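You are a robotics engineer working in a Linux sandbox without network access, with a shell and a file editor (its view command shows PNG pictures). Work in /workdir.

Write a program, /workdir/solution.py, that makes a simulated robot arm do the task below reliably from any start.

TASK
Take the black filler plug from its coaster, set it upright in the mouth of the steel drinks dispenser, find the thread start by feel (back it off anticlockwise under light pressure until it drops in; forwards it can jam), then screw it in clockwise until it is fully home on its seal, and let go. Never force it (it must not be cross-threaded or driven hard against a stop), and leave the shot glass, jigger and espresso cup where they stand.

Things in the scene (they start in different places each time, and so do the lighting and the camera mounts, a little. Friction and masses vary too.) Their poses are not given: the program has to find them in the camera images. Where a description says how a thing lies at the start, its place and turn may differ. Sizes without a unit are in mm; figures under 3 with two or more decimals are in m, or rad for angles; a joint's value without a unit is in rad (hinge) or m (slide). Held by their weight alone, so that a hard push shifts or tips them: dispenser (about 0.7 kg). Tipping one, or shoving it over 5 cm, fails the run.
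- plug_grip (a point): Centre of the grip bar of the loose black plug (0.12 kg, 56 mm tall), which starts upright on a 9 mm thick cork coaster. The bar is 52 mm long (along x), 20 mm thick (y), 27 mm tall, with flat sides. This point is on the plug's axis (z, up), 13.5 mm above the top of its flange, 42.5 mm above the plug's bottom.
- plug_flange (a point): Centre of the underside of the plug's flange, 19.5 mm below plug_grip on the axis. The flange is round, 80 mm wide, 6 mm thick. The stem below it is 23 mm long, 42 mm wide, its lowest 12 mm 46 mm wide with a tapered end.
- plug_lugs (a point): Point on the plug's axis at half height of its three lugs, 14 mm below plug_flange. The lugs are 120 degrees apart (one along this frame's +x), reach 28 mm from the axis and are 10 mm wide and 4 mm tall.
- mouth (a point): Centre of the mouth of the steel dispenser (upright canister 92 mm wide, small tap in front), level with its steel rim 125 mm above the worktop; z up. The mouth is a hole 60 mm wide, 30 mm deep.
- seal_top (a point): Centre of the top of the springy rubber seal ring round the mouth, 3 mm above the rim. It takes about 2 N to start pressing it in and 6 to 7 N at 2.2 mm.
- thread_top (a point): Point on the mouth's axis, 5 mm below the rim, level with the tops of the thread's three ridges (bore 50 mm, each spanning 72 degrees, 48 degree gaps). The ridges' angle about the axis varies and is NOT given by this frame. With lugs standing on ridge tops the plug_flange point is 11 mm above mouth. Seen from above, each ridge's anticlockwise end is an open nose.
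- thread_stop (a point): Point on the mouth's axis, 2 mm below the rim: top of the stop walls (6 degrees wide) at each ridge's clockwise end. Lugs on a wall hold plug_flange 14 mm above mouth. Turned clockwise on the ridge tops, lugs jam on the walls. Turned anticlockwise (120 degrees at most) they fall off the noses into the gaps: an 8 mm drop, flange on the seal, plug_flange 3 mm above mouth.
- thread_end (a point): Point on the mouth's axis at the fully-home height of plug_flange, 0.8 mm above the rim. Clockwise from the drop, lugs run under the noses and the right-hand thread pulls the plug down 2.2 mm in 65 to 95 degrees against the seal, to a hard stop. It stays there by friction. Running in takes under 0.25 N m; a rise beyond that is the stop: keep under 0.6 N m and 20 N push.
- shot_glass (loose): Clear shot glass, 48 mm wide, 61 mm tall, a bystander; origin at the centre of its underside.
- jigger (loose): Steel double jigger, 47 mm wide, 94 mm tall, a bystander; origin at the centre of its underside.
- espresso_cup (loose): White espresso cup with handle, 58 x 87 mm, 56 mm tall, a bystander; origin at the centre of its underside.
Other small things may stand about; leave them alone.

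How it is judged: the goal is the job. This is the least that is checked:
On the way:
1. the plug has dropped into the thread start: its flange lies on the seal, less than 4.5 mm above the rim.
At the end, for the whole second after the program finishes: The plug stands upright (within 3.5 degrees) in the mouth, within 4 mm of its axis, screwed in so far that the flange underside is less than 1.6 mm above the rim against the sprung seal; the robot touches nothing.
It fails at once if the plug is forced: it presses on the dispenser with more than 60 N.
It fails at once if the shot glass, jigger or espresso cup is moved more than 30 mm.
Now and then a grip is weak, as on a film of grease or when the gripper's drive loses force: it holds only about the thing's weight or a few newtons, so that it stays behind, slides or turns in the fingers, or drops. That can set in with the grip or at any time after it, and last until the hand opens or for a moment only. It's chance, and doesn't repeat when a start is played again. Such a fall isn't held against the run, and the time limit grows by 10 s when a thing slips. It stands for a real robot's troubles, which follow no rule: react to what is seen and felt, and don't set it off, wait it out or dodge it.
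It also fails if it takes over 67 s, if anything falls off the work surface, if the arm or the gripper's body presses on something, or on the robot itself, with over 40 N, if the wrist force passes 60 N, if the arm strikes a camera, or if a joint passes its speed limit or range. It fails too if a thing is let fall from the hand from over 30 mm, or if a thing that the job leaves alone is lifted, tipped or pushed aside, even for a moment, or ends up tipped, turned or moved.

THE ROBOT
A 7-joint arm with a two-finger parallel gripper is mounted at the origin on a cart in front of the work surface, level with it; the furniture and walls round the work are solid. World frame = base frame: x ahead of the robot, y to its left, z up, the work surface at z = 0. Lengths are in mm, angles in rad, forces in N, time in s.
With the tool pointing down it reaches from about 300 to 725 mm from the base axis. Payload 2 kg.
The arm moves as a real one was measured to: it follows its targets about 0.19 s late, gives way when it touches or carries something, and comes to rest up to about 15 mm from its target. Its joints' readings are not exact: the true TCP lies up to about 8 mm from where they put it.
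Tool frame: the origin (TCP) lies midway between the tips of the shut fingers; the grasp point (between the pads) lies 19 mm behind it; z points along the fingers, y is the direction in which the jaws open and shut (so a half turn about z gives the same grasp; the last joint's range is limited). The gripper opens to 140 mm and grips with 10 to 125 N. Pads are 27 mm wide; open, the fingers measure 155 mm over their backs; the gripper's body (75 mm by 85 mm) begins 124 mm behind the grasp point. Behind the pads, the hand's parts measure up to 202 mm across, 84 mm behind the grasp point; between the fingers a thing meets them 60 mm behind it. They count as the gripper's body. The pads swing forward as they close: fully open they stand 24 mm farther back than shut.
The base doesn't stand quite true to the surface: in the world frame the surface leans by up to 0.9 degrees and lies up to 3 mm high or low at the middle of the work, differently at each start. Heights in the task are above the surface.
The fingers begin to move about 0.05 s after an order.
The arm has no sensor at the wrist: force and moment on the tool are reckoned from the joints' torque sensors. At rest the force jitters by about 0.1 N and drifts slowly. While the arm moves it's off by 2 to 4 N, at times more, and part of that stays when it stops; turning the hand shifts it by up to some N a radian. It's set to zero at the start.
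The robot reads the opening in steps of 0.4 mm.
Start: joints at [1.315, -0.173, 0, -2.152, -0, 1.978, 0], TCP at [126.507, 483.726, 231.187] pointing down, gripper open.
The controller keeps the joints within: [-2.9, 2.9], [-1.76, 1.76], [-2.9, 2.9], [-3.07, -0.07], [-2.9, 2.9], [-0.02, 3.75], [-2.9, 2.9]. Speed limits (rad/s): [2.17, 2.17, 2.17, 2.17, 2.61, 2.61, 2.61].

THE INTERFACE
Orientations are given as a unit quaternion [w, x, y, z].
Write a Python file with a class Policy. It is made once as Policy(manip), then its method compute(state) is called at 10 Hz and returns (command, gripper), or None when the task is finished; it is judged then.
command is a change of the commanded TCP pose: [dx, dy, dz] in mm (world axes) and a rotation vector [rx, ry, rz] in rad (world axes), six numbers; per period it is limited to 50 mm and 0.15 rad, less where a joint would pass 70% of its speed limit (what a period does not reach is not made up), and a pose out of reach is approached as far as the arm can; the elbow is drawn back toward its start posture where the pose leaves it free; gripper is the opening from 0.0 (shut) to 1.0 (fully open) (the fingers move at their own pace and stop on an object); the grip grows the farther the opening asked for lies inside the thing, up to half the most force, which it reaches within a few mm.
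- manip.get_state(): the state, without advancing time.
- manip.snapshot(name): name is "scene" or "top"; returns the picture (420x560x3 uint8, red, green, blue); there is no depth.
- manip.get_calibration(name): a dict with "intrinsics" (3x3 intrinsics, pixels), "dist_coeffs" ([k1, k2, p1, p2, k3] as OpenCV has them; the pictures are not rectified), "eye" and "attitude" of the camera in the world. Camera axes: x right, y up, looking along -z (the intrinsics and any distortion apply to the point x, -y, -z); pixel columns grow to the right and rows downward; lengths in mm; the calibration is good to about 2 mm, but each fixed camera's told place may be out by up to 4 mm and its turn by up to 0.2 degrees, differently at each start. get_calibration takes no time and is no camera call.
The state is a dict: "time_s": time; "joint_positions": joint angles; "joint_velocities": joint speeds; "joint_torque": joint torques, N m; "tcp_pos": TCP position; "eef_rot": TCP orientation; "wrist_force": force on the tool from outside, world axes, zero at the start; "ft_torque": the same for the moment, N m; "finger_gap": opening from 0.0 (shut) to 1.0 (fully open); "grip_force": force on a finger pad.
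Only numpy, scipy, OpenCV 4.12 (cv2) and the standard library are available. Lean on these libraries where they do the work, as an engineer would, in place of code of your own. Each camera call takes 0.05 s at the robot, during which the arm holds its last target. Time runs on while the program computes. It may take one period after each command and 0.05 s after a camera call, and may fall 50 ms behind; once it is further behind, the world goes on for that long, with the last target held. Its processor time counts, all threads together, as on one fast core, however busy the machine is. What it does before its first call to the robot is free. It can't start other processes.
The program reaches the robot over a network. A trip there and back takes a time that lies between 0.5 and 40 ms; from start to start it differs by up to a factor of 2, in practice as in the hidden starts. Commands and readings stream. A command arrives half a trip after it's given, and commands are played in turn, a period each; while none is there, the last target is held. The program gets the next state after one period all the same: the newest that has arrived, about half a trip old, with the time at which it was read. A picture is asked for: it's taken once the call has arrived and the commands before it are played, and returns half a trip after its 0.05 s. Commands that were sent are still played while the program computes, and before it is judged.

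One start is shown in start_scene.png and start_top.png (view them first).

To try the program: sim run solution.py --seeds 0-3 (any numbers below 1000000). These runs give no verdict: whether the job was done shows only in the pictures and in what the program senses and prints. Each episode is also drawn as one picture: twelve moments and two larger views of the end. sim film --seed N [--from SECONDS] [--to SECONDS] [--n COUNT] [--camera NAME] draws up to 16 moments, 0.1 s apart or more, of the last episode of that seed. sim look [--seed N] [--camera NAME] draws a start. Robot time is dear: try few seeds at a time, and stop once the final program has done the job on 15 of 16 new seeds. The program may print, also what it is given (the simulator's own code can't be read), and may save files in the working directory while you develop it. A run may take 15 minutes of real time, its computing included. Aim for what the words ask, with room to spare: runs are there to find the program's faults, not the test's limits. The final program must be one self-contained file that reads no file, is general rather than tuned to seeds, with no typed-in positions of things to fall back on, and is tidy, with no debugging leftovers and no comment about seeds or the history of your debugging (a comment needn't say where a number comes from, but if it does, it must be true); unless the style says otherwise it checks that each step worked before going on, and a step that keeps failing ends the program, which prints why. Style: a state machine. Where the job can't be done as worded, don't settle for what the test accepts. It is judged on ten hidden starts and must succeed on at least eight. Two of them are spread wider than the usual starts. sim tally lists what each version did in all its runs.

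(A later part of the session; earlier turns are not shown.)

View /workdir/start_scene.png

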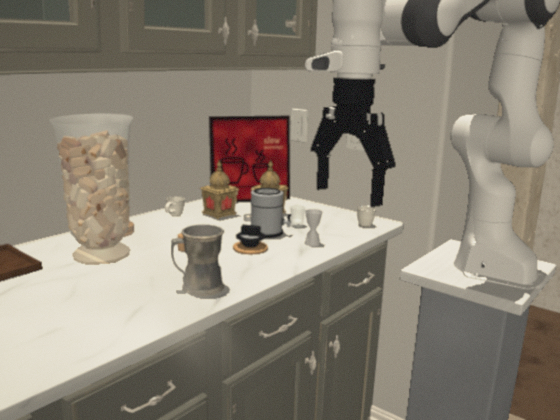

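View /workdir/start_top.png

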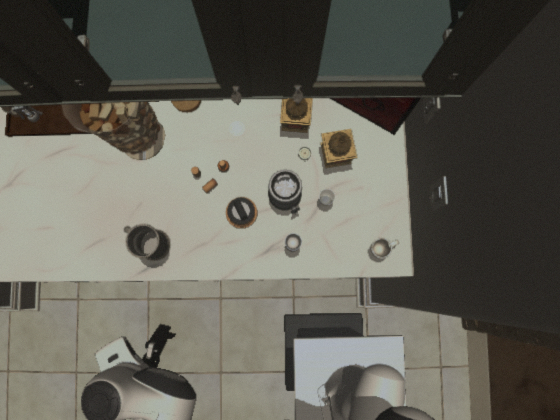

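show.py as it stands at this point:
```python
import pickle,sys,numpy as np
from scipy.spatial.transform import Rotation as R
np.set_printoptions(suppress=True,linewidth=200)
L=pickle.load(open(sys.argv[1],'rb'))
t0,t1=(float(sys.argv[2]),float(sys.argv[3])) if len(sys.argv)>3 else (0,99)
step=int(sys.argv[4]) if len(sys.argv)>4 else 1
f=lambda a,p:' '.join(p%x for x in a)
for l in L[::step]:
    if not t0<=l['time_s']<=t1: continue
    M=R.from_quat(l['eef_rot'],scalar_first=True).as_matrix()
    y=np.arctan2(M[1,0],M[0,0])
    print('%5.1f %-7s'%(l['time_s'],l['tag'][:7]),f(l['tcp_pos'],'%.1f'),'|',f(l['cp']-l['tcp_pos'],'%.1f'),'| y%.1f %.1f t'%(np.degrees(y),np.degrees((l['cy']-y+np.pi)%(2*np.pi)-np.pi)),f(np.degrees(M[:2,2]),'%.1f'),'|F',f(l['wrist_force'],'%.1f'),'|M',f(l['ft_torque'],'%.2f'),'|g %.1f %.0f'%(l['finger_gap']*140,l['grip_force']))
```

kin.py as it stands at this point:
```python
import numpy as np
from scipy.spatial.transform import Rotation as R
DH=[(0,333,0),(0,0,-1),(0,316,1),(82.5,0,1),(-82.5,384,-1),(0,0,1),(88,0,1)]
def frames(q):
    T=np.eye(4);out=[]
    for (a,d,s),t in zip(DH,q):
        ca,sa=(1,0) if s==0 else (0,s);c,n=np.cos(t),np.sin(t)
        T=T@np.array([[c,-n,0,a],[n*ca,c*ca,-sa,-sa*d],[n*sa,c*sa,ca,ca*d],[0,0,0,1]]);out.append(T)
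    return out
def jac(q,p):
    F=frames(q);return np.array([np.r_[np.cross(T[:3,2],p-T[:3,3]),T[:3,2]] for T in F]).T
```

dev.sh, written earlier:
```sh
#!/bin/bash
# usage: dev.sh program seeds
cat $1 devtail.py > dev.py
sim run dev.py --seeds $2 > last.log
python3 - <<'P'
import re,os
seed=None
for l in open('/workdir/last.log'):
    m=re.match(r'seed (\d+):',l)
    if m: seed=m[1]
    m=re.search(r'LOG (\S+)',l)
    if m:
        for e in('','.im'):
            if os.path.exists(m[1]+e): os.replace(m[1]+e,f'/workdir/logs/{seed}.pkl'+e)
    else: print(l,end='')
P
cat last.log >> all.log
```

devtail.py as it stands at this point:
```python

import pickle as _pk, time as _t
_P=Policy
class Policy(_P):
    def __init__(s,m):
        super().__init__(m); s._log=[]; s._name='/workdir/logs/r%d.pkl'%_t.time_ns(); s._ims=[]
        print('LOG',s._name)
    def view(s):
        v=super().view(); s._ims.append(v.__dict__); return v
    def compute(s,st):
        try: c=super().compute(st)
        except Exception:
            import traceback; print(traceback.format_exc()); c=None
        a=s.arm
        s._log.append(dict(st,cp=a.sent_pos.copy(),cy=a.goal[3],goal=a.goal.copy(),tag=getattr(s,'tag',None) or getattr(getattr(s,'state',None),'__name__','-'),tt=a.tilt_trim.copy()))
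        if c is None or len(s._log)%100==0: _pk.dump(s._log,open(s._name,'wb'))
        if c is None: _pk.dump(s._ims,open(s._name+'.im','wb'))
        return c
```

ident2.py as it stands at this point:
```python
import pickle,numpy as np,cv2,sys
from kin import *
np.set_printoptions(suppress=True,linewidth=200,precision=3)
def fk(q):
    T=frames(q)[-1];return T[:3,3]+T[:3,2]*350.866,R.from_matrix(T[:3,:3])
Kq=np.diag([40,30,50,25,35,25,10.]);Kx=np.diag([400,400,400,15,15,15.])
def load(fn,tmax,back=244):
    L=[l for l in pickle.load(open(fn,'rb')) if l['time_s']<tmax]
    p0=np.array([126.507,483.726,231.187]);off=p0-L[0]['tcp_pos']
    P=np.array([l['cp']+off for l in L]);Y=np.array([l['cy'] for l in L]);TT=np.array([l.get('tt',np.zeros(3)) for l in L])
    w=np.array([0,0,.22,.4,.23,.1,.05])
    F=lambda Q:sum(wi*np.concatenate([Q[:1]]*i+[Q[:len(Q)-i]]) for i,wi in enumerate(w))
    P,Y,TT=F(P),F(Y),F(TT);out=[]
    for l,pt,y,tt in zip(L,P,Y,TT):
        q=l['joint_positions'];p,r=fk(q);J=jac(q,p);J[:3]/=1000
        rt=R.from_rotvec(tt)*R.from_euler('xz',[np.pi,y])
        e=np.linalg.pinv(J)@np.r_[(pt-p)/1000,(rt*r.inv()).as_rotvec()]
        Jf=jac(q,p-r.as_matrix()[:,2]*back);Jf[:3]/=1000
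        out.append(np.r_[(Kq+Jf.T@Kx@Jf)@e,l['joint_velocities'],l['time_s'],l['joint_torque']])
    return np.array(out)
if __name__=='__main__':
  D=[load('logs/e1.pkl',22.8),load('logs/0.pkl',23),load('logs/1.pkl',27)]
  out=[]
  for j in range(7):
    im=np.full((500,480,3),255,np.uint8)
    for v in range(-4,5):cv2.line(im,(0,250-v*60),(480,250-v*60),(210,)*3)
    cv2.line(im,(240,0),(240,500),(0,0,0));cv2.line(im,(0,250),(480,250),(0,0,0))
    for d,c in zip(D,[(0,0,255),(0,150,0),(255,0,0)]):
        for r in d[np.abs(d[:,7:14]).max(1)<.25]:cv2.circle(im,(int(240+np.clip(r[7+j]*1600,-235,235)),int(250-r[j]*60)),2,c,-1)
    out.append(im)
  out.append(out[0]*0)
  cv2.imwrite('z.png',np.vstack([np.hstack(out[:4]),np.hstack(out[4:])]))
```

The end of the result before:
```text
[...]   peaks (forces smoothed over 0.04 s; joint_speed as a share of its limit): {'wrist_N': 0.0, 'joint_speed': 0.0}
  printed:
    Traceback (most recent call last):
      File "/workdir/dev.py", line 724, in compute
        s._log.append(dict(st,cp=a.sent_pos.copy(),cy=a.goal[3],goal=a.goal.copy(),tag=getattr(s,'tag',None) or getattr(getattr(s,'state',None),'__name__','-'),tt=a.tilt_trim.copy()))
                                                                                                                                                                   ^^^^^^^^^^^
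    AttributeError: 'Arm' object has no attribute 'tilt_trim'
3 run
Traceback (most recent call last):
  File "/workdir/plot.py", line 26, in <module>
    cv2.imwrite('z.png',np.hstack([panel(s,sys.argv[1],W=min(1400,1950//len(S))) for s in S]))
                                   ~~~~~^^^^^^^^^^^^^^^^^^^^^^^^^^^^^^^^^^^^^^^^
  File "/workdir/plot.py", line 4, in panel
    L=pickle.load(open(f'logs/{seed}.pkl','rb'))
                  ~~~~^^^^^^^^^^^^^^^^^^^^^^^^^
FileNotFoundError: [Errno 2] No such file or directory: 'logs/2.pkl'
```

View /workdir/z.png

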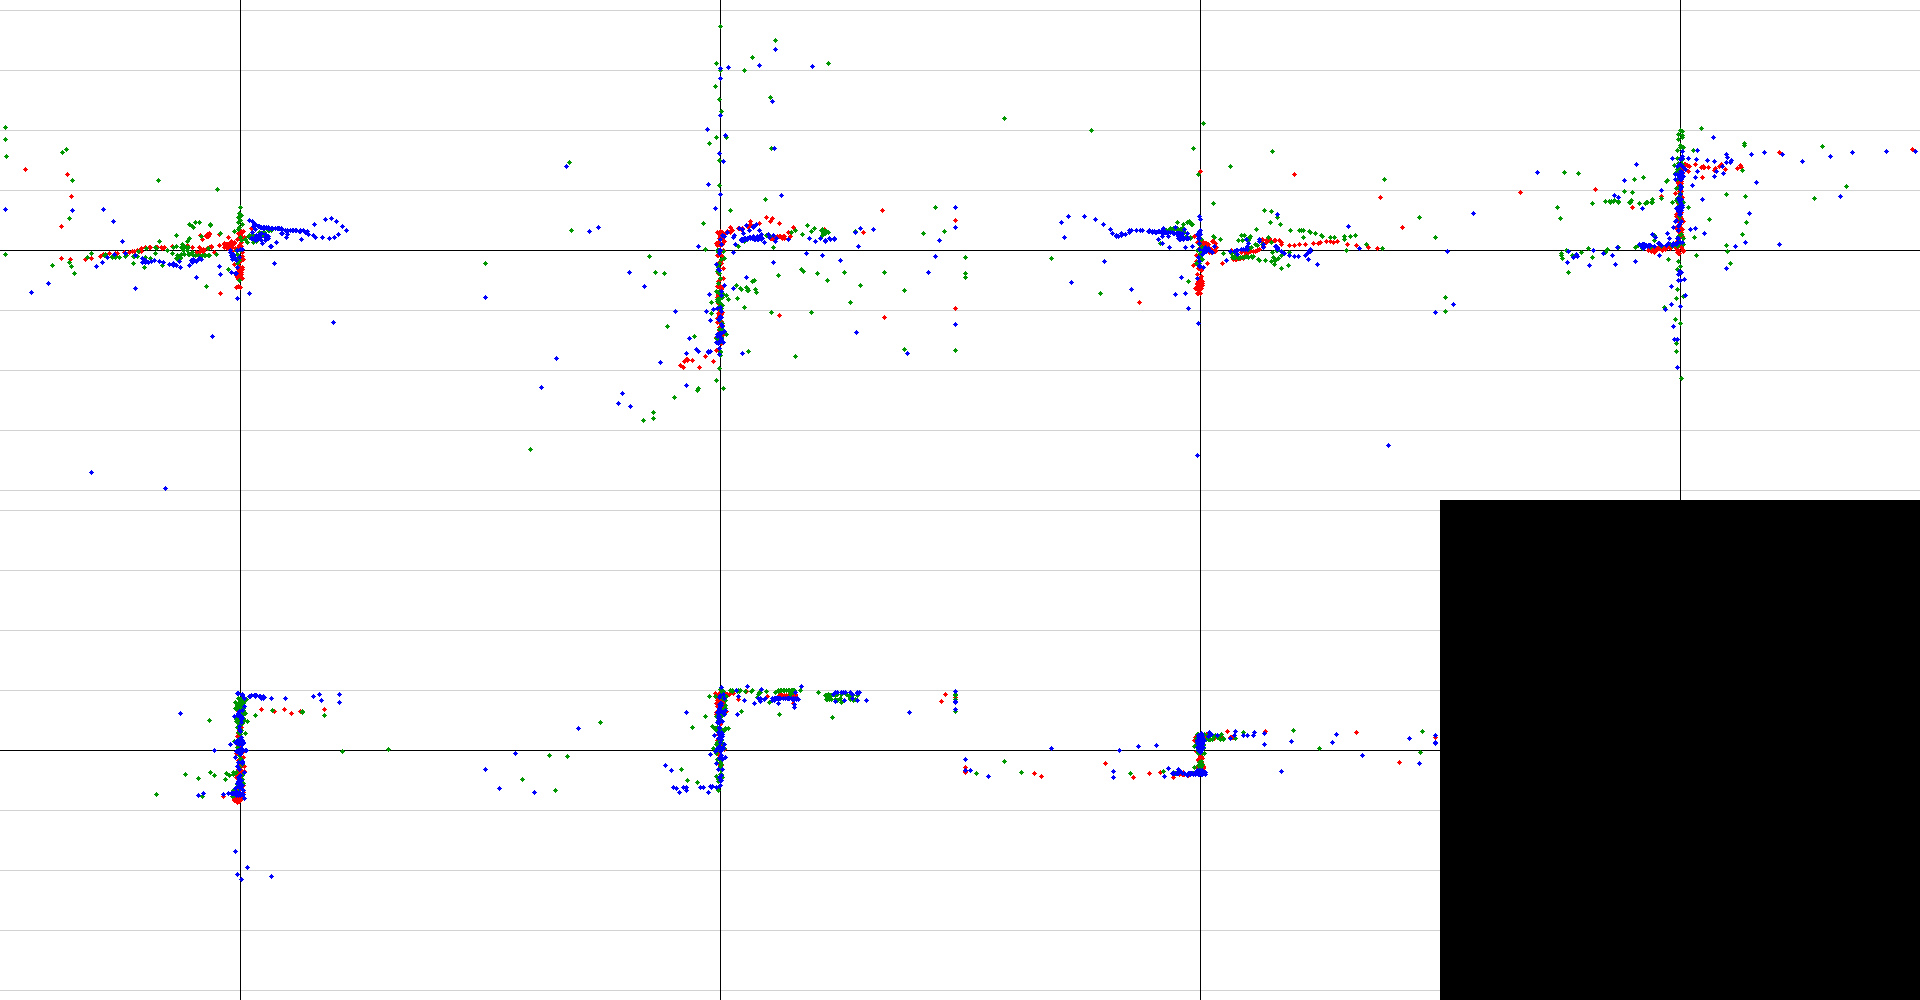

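```bash
cd /workdir; sed -i 's/tt=a.tilt_trim.copy()/push=a.push,thrust=a.thrust,slide=a.slide.copy(),trim=a.trim.copy()/' devtail.py; ./dev.sh solution.py 1-3; python3 plot.py insert 1 2 3
```

View /workdir/z.png

```text
seed 1: ran (40.09 s, 0.1 s of it while the program computed)
  peaks (forces smoothed over 0.04 s; joint_speed as a share of its limit): {'wrist_N': 11.75, 'joint_speed': 0.48}
  printed:
    cal [500.94  22.07] [481.16  23.08] [499.74  22.33] [500.56  22.65] -11.54 [-9.65  6.6 ] 0.66 3.33 0.52
    pick 0.8 [ 1.12 -0.26] 3.42 0.16
    contact 2.95 [0.04 0.43]
    seat 3.53 3.73
    home False 132.35 0.27 1.38
seed 2: ran (36.86 s, 0.17 s of it while the program computed)
  peaks (forces smoothed over 0.04 s; joint_speed as a share of its limit): {'wrist_N': 10.01, 'joint_speed': 0.45}
  printed:
    cal [427.08 430.31] [427.66 427.44] [428.06 428.49] [426.73 428.68] 2.53 [-1.53 -0.65] -1.39 5.66 0.03
    pick 0.69 [0.77 0.19] 5.53 0.01
    contact 12.8 [0.3  0.53]
    seat 0.86 12.88
    28.5 s, back_off: the plug did not drop
    seat 1.13 8.84
    31.7 s, back_off: the plug did not drop
    seat 0.98 8.69
    33.6 s, back_off: the plug did not drop
    seat 0.99 8.72
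    35.4 s, back_off: the plug did not drop
    Giving up in back_off: the plug did not drop
seed 3: ran (44.62 s, 0.13 s of it while the program computed)
  peaks (forces smoothed over 0.04 s; joint_speed as a share of its limit): {'wrist_N': 11.21, 'joint_speed': 0.48}
  printed:
    cal [438.13 -46.56] [431.64 -46.71] [437.08 -46.91] [437.76 -47.35] 0.9 [-7.01  0.78] -0.23 -1.06 1.75
    pick 1.31 [1.39 0.35] -1.33 0.25
    contact 17.8 [-0.55  1.11]
    seat 0.86 17.8
    drop 75.04 13.0 4.63
    home False 132.25 0.48 4.55
seed 1 drawn, picture: /workdir/pics/film_21_1.png
seed 2 drawn, picture: /workdir/pics/film_21_2.png
seed 3 drawn, picture: /workdir/pics/film_21_3.png
3 run
```

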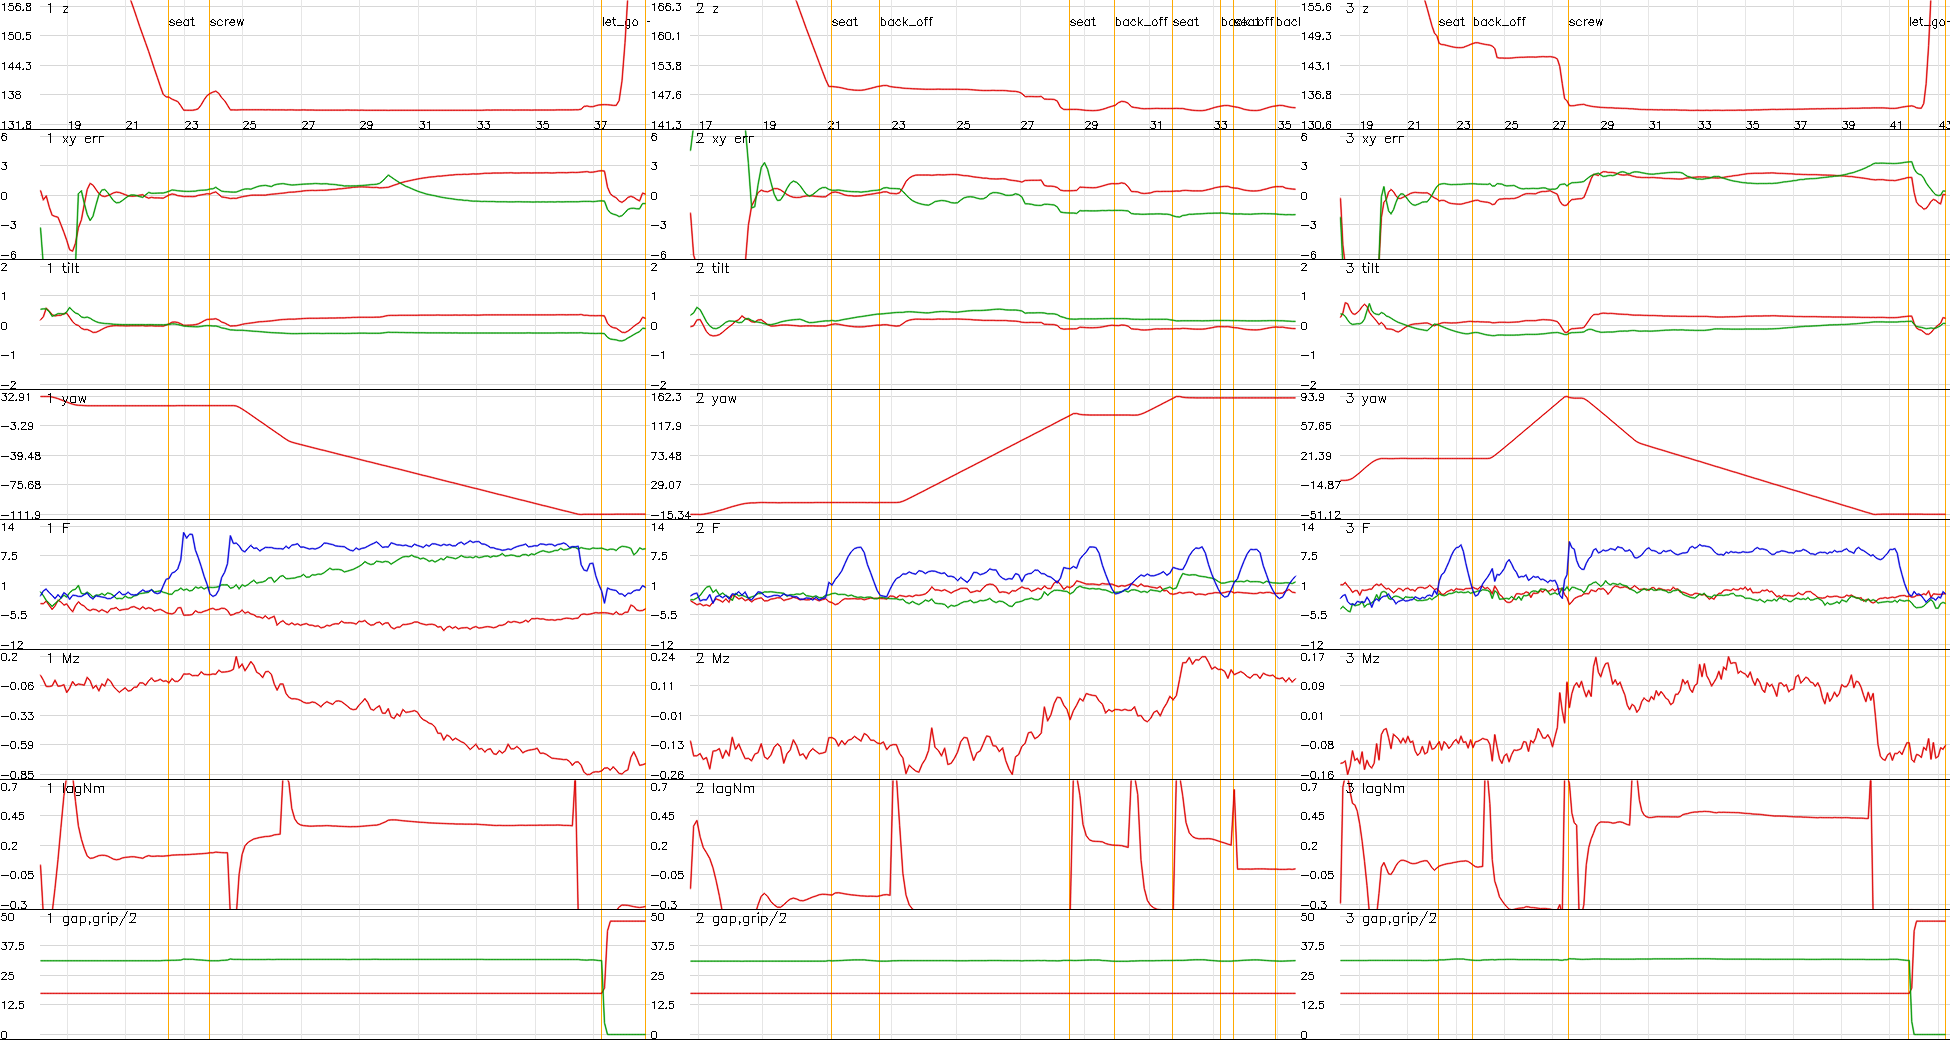

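```bash
cd /workdir; for s in 1 2 3; do sim film --seed $s --from 20 --to 40 --n 12 --camera scene; done; python3 show.py logs/2.pkl 20.5 32 2 | cut -c1-150; sim film --seed 1 --camera x
```

```text
picture: /workdir/pics/part_0_1.png
picture: /workdir/pics/part_1_2.png
picture: /workdir/pics/part_2_3.png
 20.5 insert  570.8 88.5 158.0 | 6.6 -1.1 -4.9 | y2.5 0.5 t -0.0 0.1 |F -1.7 -1.5 -2.2 |M 0.15 0.00 -0.15 |g 17.4 62
 20.7 insert  570.7 89.0 154.4 | 6.7 -2.3 -5.0 | y2.6 0.5 t -0.0 0.1 |F -2.4 -1.7 -2.2 |M 0.12 -0.01 -0.17 |g 17.4 62
 20.9 insert  570.7 89.2 150.8 | 6.9 -3.6 -5.0 | y2.6 0.5 t -0.0 0.2 |F -1.9 -1.2 -1.7 |M 0.09 -0.03 -0.16 |g 17.4 62
 21.1 seat    571.1 88.9 149.3 | 3.1 -2.3 -7.0 | y2.6 0.5 t 0.0 0.2 |F -2.8 -0.8 1.1 |M 0.14 0.29 -0.10 |g 17.4 62
 21.3 seat    571.1 88.9 149.2 | -0.1 -1.5 -14.8 | y2.6 0.5 t 0.0 0.2 |F -3.0 -1.0 3.2 |M 0.08 0.34 -0.14 |g 17.4 63
 21.5 seat    570.9 88.8 148.9 | -1.9 -1.5 -20.2 | y2.6 0.5 t -0.0 0.2 |F -1.9 -1.0 5.8 |M 0.16 0.01 -0.13 |g 17.4 63
 21.7 seat    570.8 88.8 148.7 | -2.4 -1.5 -21.5 | y2.6 0.5 t -0.0 0.2 |F -1.9 -1.1 8.5 |M 0.14 0.04 -0.11 |g 17.4 63
 21.9 seat    570.8 88.7 148.6 | -8.5 -2.9 -9.9 | y2.6 0.5 t -0.0 0.3 |F -2.0 -1.6 9.4 |M 0.17 0.03 -0.11 |g 17.4 63
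 22.1 seat    570.8 88.8 148.6 | -5.9 -2.9 -0.7 | y2.5 0.5 t -0.0 0.3 |F -2.2 -1.7 8.2 |M 0.08 0.13 -0.08 |g 17.4 63
 22.3 seat    570.9 88.8 149.0 | -3.2 -2.5 6.7 | y2.5 0.5 t -0.0 0.4 |F -1.8 -1.6 3.8 |M -0.00 0.05 -0.11 |g 17.4 63
 22.5 seat    571.0 88.9 149.3 | -2.0 -2.4 10.1 | y2.5 0.5 t 0.0 0.4 |F -1.8 -1.9 -0.1 |M -0.07 0.01 -0.12 |g 17.4 62
 22.7 back_of 571.2 89.1 149.6 | 4.3 -0.9 -3.3 | y2.6 0.5 t 0.0 0.4 |F -1.9 -1.7 -1.4 |M -0.10 0.01 -0.12 |g 17.4 62
 22.9 back_of 571.0 89.1 149.4 | 2.6 -1.0 -7.8 | y2.6 0.5 t 0.0 0.4 |F -1.3 -1.9 0.1 |M -0.04 -0.12 -0.14 |g 17.4 62
 23.1 back_of 571.0 89.1 149.2 | 2.1 -1.0 -9.3 | y2.5 5.5 t -0.0 0.4 |F -1.8 -1.9 2.5 |M -0.05 -0.06 -0.13 |g 17.4 62
 23.3 back_of 571.6 88.8 149.0 | 1.4 -0.7 -9.4 | y4.6 8.5 t 0.1 0.4 |F -1.3 -2.1 3.5 |M -0.27 -0.32 -0.19 |g 17.4 63
 23.5 back_of 572.6 88.1 148.9 | 0.6 -0.0 -8.9 | y9.0 9.1 t 0.2 0.5 |F -1.3 -3.0 4.0 |M -0.34 -0.36 -0.22 |g 17.4 63
 23.7 back_of 572.9 87.7 148.9 | 0.5 0.3 -8.6 | y13.9 9.2 t 0.2 0.5 |F -1.1 -3.0 3.5 |M -0.36 -0.38 -0.24 |g 17.4 63
 23.9 back_of 572.9 87.5 148.8 | 0.8 0.6 -7.6 | y18.8 9.2 t 0.2 0.4 |F -1.1 -2.8 4.1 |M -0.49 -0.34 -0.21 |g 17.4 63
 24.1 back_of 572.9 87.4 148.8 | 1.1 0.7 -7.0 | y23.8 9.2 t 0.2 0.4 |F -0.3 -2.5 4.0 |M -0.49 -0.28 -0.15 |g 17.4 63
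 24.3 back_of 572.9 87.7 148.8 | 1.5 0.3 -6.1 | y28.8 9.2 t 0.2 0.5 |F 0.0 -2.9 4.1 |M -0.40 -0.26 -0.14 |g 17.4 63
 24.5 back_of 572.9 87.9 148.8 | 1.6 0.2 -5.6 | y33.8 9.2 t 0.2 0.5 |F -0.2 -3.0 3.6 |M -0.39 -0.23 -0.18 |g 17.4 63
 24.7 back_of 572.9 87.8 148.8 | 1.6 0.3 -5.5 | y38.8 9.3 t 0.2 0.5 |F -0.3 -3.9 3.0 |M -0.40 -0.18 -0.21 |g 17.4 63
 24.9 back_of 572.9 87.6 148.8 | 1.5 0.4 -6.0 | y43.8 9.2 t 0.2 0.4 |F -0.3 -3.6 2.8 |M -0.45 -0.09 -0.19 |g 17.4 62
 25.1 back_of 572.9 87.9 148.8 | 1.1 -0.0 -7.0 | y48.8 9.2 t 0.2 0.5 |F 0.4 -2.9 2.7 |M -0.37 -0.04 -0.12 |g 17.4 62
 25.3 back_of 572.8 88.2 148.7 | 0.6 -0.5 -8.5 | y53.8 9.2 t 0.2 0.5 |F 0.3 -2.5 1.7 |M -0.32 0.06 -0.10 |g 17.4 62
 25.5 back_of 572.7 88.2 148.6 | 0.7 -0.5 -8.7 | y58.8 9.3 t 0.2 0.5 |F -0.4 -2.8 3.9 |M -0.38 -0.10 -0.20 |g 17.4 63
 25.7 back_of 572.6 88.0 148.5 | 0.9 -0.3 -8.3 | y63.8 9.3 t 0.2 0.5 |F -0.3 -2.3 3.4 |M -0.37 -0.03 -0.16 |g 17.4 63
 25.9 back_of 572.6 88.2 148.5 | 1.1 -0.5 -7.8 | y68.8 9.3 t 0.2 0.5 |F 1.1 -2.2 3.9 |M -0.28 -0.02 -0.09 |g 17.4 63
 26.1 back_of 572.5 88.7 148.5 | 1.7 -0.9 -6.4 | y73.8 9.3 t 0.2 0.5 |F 1.2 -2.5 4.4 |M -0.31 0.09 -0.14 |g 17.4 63
 26.3 back_of 572.5 88.6 148.5 | 1.9 -0.8 -5.9 | y78.8 9.3 t 0.2 0.6 |F -0.5 -2.5 3.2 |M -0.36 0.14 -0.16 |g 17.4 63
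 26.5 back_of 572.5 88.4 148.5 | 1.6 -0.7 -6.9 | y83.8 9.3 t 0.2 0.5 |F -0.5 -3.0 2.3 |M -0.39 0.21 -0.20 |g 17.4 63
 26.7 back_of 572.4 88.4 148.3 | 1.4 -0.7 -7.8 | y88.8 9.3 t 0.2 0.5 |F -0.2 -3.6 2.4 |M -0.30 -0.02 -0.26 |g 17.4 63
 26.9 back_of 572.3 88.5 148.2 | 1.5 -0.8 -7.6 | y93.8 9.3 t 0.1 0.5 |F 0.3 -2.6 3.4 |M -0.35 -0.27 -0.17 |g 17.4 63
 27.1 back_of 572.3 87.5 147.2 | 1.1 0.1 -8.5 | y98.8 9.3 t 0.1 0.4 |F 0.4 -2.1 3.3 |M -0.37 -0.32 -0.13 |g 17.4 63
 27.3 back_of 572.4 87.5 147.2 | 1.2 0.1 -8.1 | y103.8 9.3 t 0.1 0.4 |F -0.3 -1.8 3.7 |M -0.47 -0.26 -0.08 |g 17.4 63
 27.5 back_of 572.4 87.4 147.2 | 1.7 0.3 -7.0 | y108.7 9.3 t 0.1 0.4 |F 0.4 -2.1 4.3 |M -0.43 -0.35 -0.10 |g 17.4 63
 27.7 back_of 571.8 87.5 146.7 | 2.3 0.2 -6.6 | y113.8 9.3 t 0.0 0.4 |F 0.9 -0.4 3.5 |M -0.56 -0.24 0.03 |g 17.4 63
 27.9 back_of 571.8 87.4 146.7 | 2.3 0.2 -7.0 | y118.8 9.3 t 0.0 0.4 |F 0.3 -0.5 2.8 |M -0.53 -0.13 -0.01 |g 17.4 62
 28.1 back_of 571.6 87.2 146.3 | 1.8 0.3 -8.6 | y123.8 9.2 t -0.0 0.4 |F 1.9 -0.1 1.6 |M -0.63 -0.35 0.07 |g 17.4 62
 28.3 back_of 571.3 86.6 144.5 | 2.3 0.9 -8.0 | y128.8 9.2 t -0.1 0.3 |F 0.1 -0.2 5.0 |M -0.69 -0.20 0.03 |g 17.4 63
 28.5 seat    571.3 86.6 144.5 | 1.5 0.8 -10.1 | y133.9 0.0 t -0.1 0.2 |F 0.6 -0.8 4.7 |M -0.70 -0.08 -0.03 |g 17.4 63
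 28.7 seat    571.3 86.6 144.5 | -0.6 0.5 -15.5 | y136.5 -2.7 t -0.1 0.2 |F 2.0 0.5 4.8 |M -0.14 -0.37 0.03 |g 17.4 63
 28.9 seat    571.7 86.8 144.4 | -2.1 0.1 -18.4 | y134.7 -0.9 t -0.1 0.2 |F 1.6 0.5 7.7 |M -0.30 -0.39 0.05 |g 17.4 63
 29.1 seat    571.6 86.8 144.3 | -1.8 0.2 -17.7 | y134.4 -0.6 t -0.1 0.2 |F 1.3 0.2 9.5 |M -0.30 -0.32 0.08 |g 17.4 63
 29.3 seat    571.6 86.8 144.3 | -7.1 -0.3 -1.4 | y134.4 -0.5 t -0.1 0.2 |F 1.2 0.2 9.4 |M -0.30 -0.34 0.07 |g 17.4 63
 29.5 seat    571.8 86.8 144.5 | -4.1 0.2 6.6 | y134.4 -0.5 t -0.0 0.2 |F 1.4 0.1 5.5 |M -0.33 -0.40 0.04 |g 17.4 63
 29.7 seat    572.0 86.9 145.0 | -2.2 0.5 12.0 | y134.3 -0.5 t -0.0 0.2 |F 1.3 -0.3 1.7 |M -0.44 -0.33 0.02 |g 17.4 62
 29.9 back_of 572.0 86.9 145.4 | 5.4 1.4 3.9 | y134.3 -0.5 t -0.0 0.2 |F 1.0 -0.5 -0.8 |M -0.47 -0.30 0.02 |g 17.4 62
 30.1 back_of 572.1 86.9 146.2 | 4.0 1.0 -1.6 | y134.3 -0.5 t 0.0 0.2 |F 1.0 -0.4 -0.4 |M -0.28 -0.12 0.01 |g 17.4 62
 30.3 back_of 571.7 86.8 145.8 | 3.0 0.9 -5.2 | y134.3 -0.4 t -0.0 0.2 |F 1.1 -0.4 0.3 |M -0.33 -0.35 0.01 |g 17.4 62
 30.5 back_of 571.2 86.5 144.9 | 2.8 1.1 -7.0 | y134.2 4.6 t -0.1 0.2 |F 1.1 0.1 2.0 |M -0.25 -0.34 0.03 |g 17.4 62
 30.7 back_of 571.0 86.5 144.7 | 2.9 1.1 -7.3 | y135.6 8.2 t -0.1 0.2 |F 1.3 -0.5 3.3 |M -0.55 -0.30 -0.01 |g 17.4 62
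 30.9 back_of 571.0 86.5 144.7 | 2.9 1.1 -7.4 | y139.8 9.0 t -0.1 0.2 |F 0.8 -0.5 3.5 |M -0.38 -0.34 -0.03 |g 17.4 62
 31.1 back_of 571.2 86.5 144.7 | 2.6 1.0 -7.6 | y144.7 9.2 t -0.1 0.2 |F 0.5 -0.1 3.1 |M -0.42 -0.36 0.00 |g 17.4 62
 31.3 back_of 571.2 86.5 144.7 | 2.7 1.0 -7.3 | y149.7 9.2 t -0.1 0.2 |F 0.8 -0.4 3.6 |M -0.64 -0.20 -0.01 |g 17.4 63
 31.5 back_of 571.2 86.5 144.7 | 2.8 1.1 -6.9 | y154.6 9.2 t -0.1 0.2 |F -0.1 0.4 3.3 |M -0.87 0.01 0.04 |g 17.4 63
 31.7 seat    571.2 86.3 144.7 | 1.8 1.1 -9.4 | y159.6 0.0 t -0.1 0.2 |F -0.9 0.2 5.0 |M -0.86 0.05 0.06 |g 17.4 63
 31.9 seat    571.3 86.2 144.7 | -0.4 0.9 -15.2 | y162.3 -2.7 t -0.1 0.2 |F -0.5 2.3 4.5 |M -0.31 -0.18 0.14 |g 17.4 63
refused: cameras: scene, top
```

View /workdir/pics/part_1_2.png

View /workdir/pics/part_0_1.png

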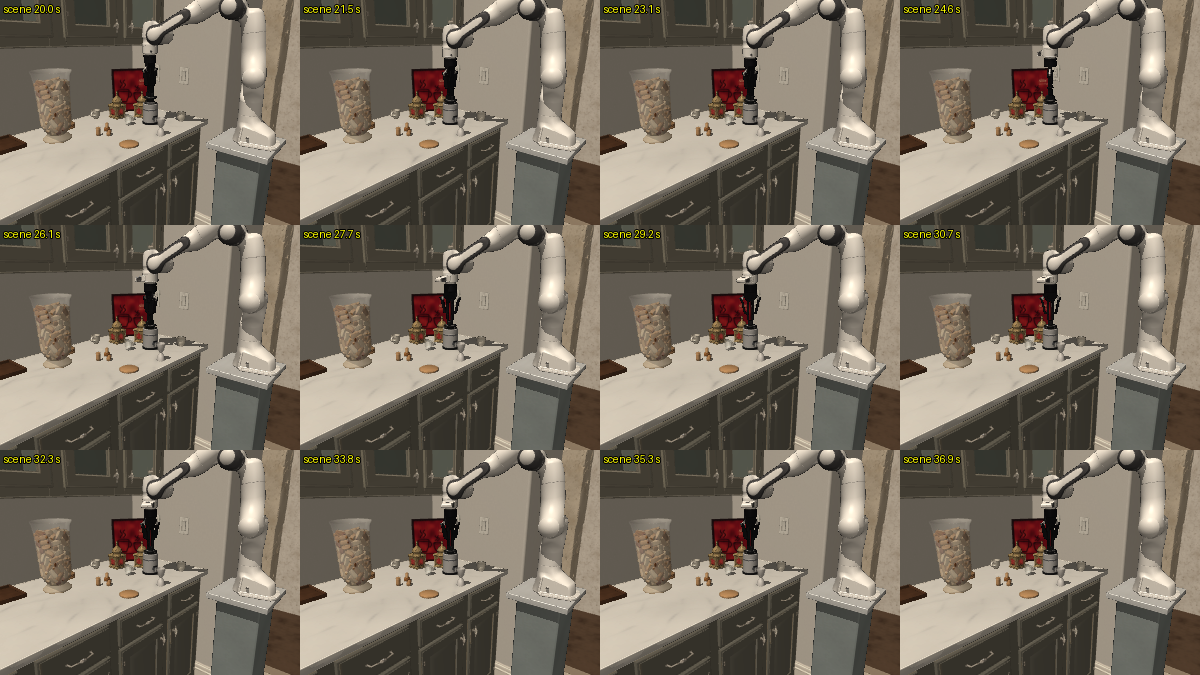

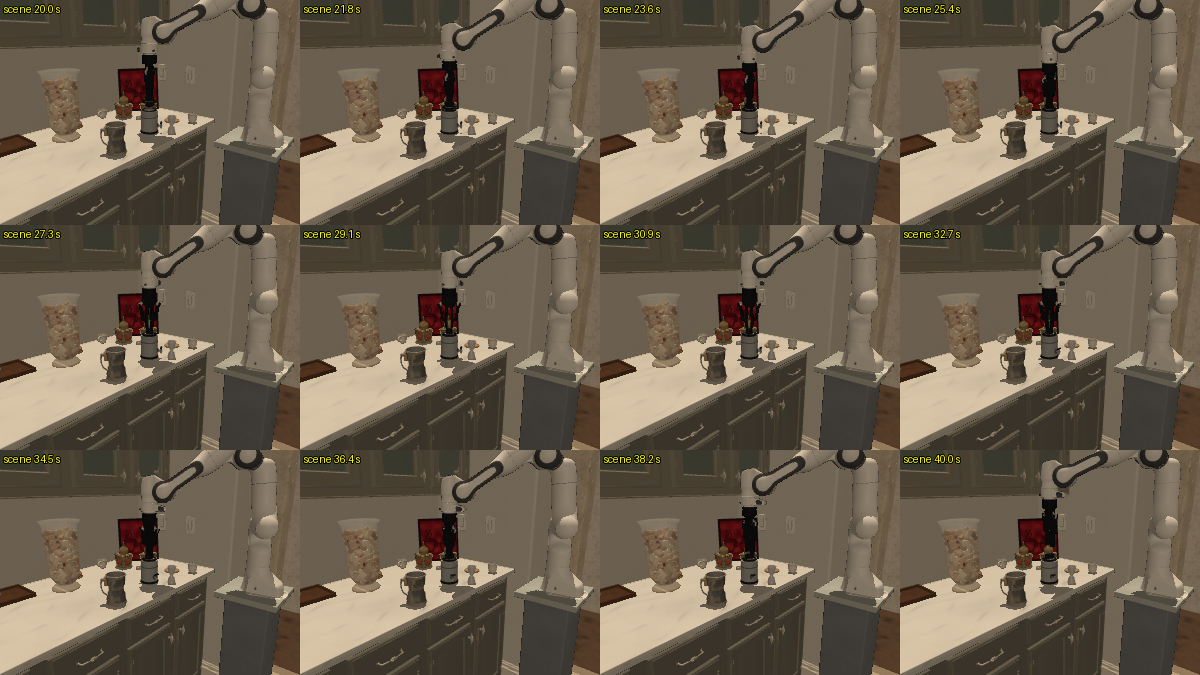

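```bash
cd /workdir; cat > tq.py <<'E'
import pickle,numpy as np,cv2,sys
from kin import *
np.set_printoptions(suppress=True,linewidth=200,precision=3)
Kq=np.diag([40,30,50,25,35,25,10.]);Kx=np.diag([400,400,400,15,15,15.])
def tau(L):
    P=np.array([l['cp'] for l in L]);Y=np.array([l['cy'] for l in L])
    w=np.array([0,0,.22,.4,.23,.1,.05]);F=lambda Q:sum(wi*np.concatenate([Q[:1]]*i+[Q[:len(Q)-i]]) for i,wi in enumerate(w))
    out=[]
    for l,pt,y in zip(L,F(P),F(Y)):
        q=l['joint_positions'];p=l['tcp_pos'];r=R.from_quat(l['eef_rot'],scalar_first=True);J=jac(q,p);J[:3]/=1000
        e=np.linalg.pinv(J)@np.r_[(pt-p)/1000,(R.from_euler('xz',[np.pi,y])*r.inv()).as_rotvec()]
        Jf=jac(q,p-r.as_matrix()[:,2]*244);Jf[:3]/=1000
        out.append([((Kq+Jf.T@Kx@Jf)@e)[6],-25*(R.from_euler('xz',[np.pi,y])*r.inv()).as_rotvec()[2]])
    return np.array(out)
if __name__=='__main__':
  out=[]
  for s in sys.argv[1:]:
    L=pickle.load(open(f'logs/{s}.pkl','rb'));T=tau(L);I=[i for i,l in enumerate(L) if l['tag']=='screw']
    if not I: continue
    y=np.degrees(np.array([L[i]['cy'] for i in I]));y=y[0]-y;H=260;W=950
    im=np.full((H,W,3),255,np.uint8);X=y/140*W
    for v in np.arange(.2,.7,.05):cv2.line(im,(0,int(H-(v-.2)*H/.45)),(W,int(H-(v-.2)*H/.45)),(215,)*3);cv2.putText(im,'%.2f'%v,(0,int(H-(v-.2)*H/.45)),0,.35,(0,0,0))
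    for a in range(0,140,10):cv2.line(im,(int(a/140*W),0),(int(a/140*W),H),(215,)*3);cv2.putText(im,str(a),(int(a/140*W),H-3),0,.35,(0,0,0))
    z=np.array([L[i]['tcp_pos'] for i in I]);z=z-np.median(z,0)
    for v,c in((T[I,0],(0,0,255)),(T[I,1],(255,160,160)),(z[:,2]*.1+.28,(0,150,0)),(z[:,0]*.02+.28,(0,200,200)),(z[:,1]*.02+.28,(200,0,200))):cv2.polylines(im,[(np.c_[X,H-(v-.2)*H/.45]*8).astype(np.int32)],False,c,1,cv2.LINE_AA,3)
    cv2.putText(im,s,(50,15),0,.5,(0,0,0));im[-1]=0;im[:,-1]=0;out.append(im)
  if len(out)%2:out.append(out[0]*0+255)
  cv2.imwrite('z.png',np.vstack([np.hstack(out[i:i+2]) for i in range(0,len(out),2)]))
E
python3 tq.py 0 1 3; python3 - <<'E'
import pickle,numpy as np,itertools
from kin import *
np.set_printoptions(suppress=True,linewidth=200,precision=3)
L=pickle.load(open('logs/e1.pkl','rb'))[122:140]
for back in(0,19,150,200,244,300):
    A=[]
    for l in L:
        r=R.from_quat(l['eef_rot'],scalar_first=True);J=jac(l['joint_positions'],l['tcp_pos']-r.as_matrix()[:,2]*back);J[:3]/=1000
        A.append(l['joint_torque']+J.T@np.r_[l['wrist_force'],l['ft_torque']])
    print(back,np.std(A,0))
for s in '123':
    L=pickle.load(open(f'logs/{s}.pkl','rb'));print(s,np.unique(np.diff([l['time_s'] for l in L]).round(4),return_counts=True))
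    for k,g in itertools.groupby(L,lambda l:l['tag']):
        g=list(g)
        if k=='seat':
            F=np.array([l['wrist_force'] for l in g]);M=np.array([l['ft_torque'] for l in g])
            Mc=M-np.cross([0,0,-.26],F);i=F[:,2].argmax()
            for sl in(np.s_[:i+1],np.s_[i-1:]):
                a=np.polyfit(F[sl,2],Mc[sl,:2],1)[0]*1000;b=np.polyfit(F[sl,2],F[sl,:2],1)[0];print('  c',np.array([-a[1],a[0]]).round(0),'lat',b,end=' ')
            print('yaw',np.degrees(g[0]['cy']).round())
E
```

View /workdir/z.png

```text
0 [0.068 0.562 0.09  0.542 0.102 0.558 0.024]
19 [0.067 0.518 0.089 0.499 0.094 0.514 0.024]
150 [0.065 0.219 0.088 0.202 0.041 0.215 0.024]
200 [0.064 0.111 0.087 0.092 0.022 0.102 0.024]
244 [0.063 0.053 0.087 0.043 0.01  0.015 0.024]
300 [0.062 0.144 0.086 0.151 0.024 0.129 0.024]
1 (array([0.083, 0.1  , 0.192, 0.283]), array([  1, 382,   1,   1]))
  c [ -0. -17.] lat [-0.04  0.08]   c [7. 6.] lat [-0.098 -0.053] yaw 21.0
2 (array([0.092, 0.1  , 0.183, 0.358]), array([  1, 349,   1,   1]))
  c [ 6. 29.] lat [ 0.141 -0.09 ]   c [ 3. 18.] lat [-0.022  0.031] yaw 3.0
  c [30.  6.] lat [0.031 0.133]   c [-1. -2.] lat [-0.007  0.08 ] yaw 134.0
  c [44. 36.] lat [-0.03   0.291]   c [ 5. 15.] lat [-0.044  0.107] yaw 160.0
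  c [-2. 11.] lat [-0.028  0.   ]   c [4. 1.] lat [-0.011  0.018] yaw 160.0
3 (array([0.083, 0.1  , 0.183, 0.317]), array([  1, 427,   1,   1]))
  c [ 3. -4.] lat [0.119 0.087]   c [  9. -15.] lat [-0.034  0.013] yaw 18.0
```

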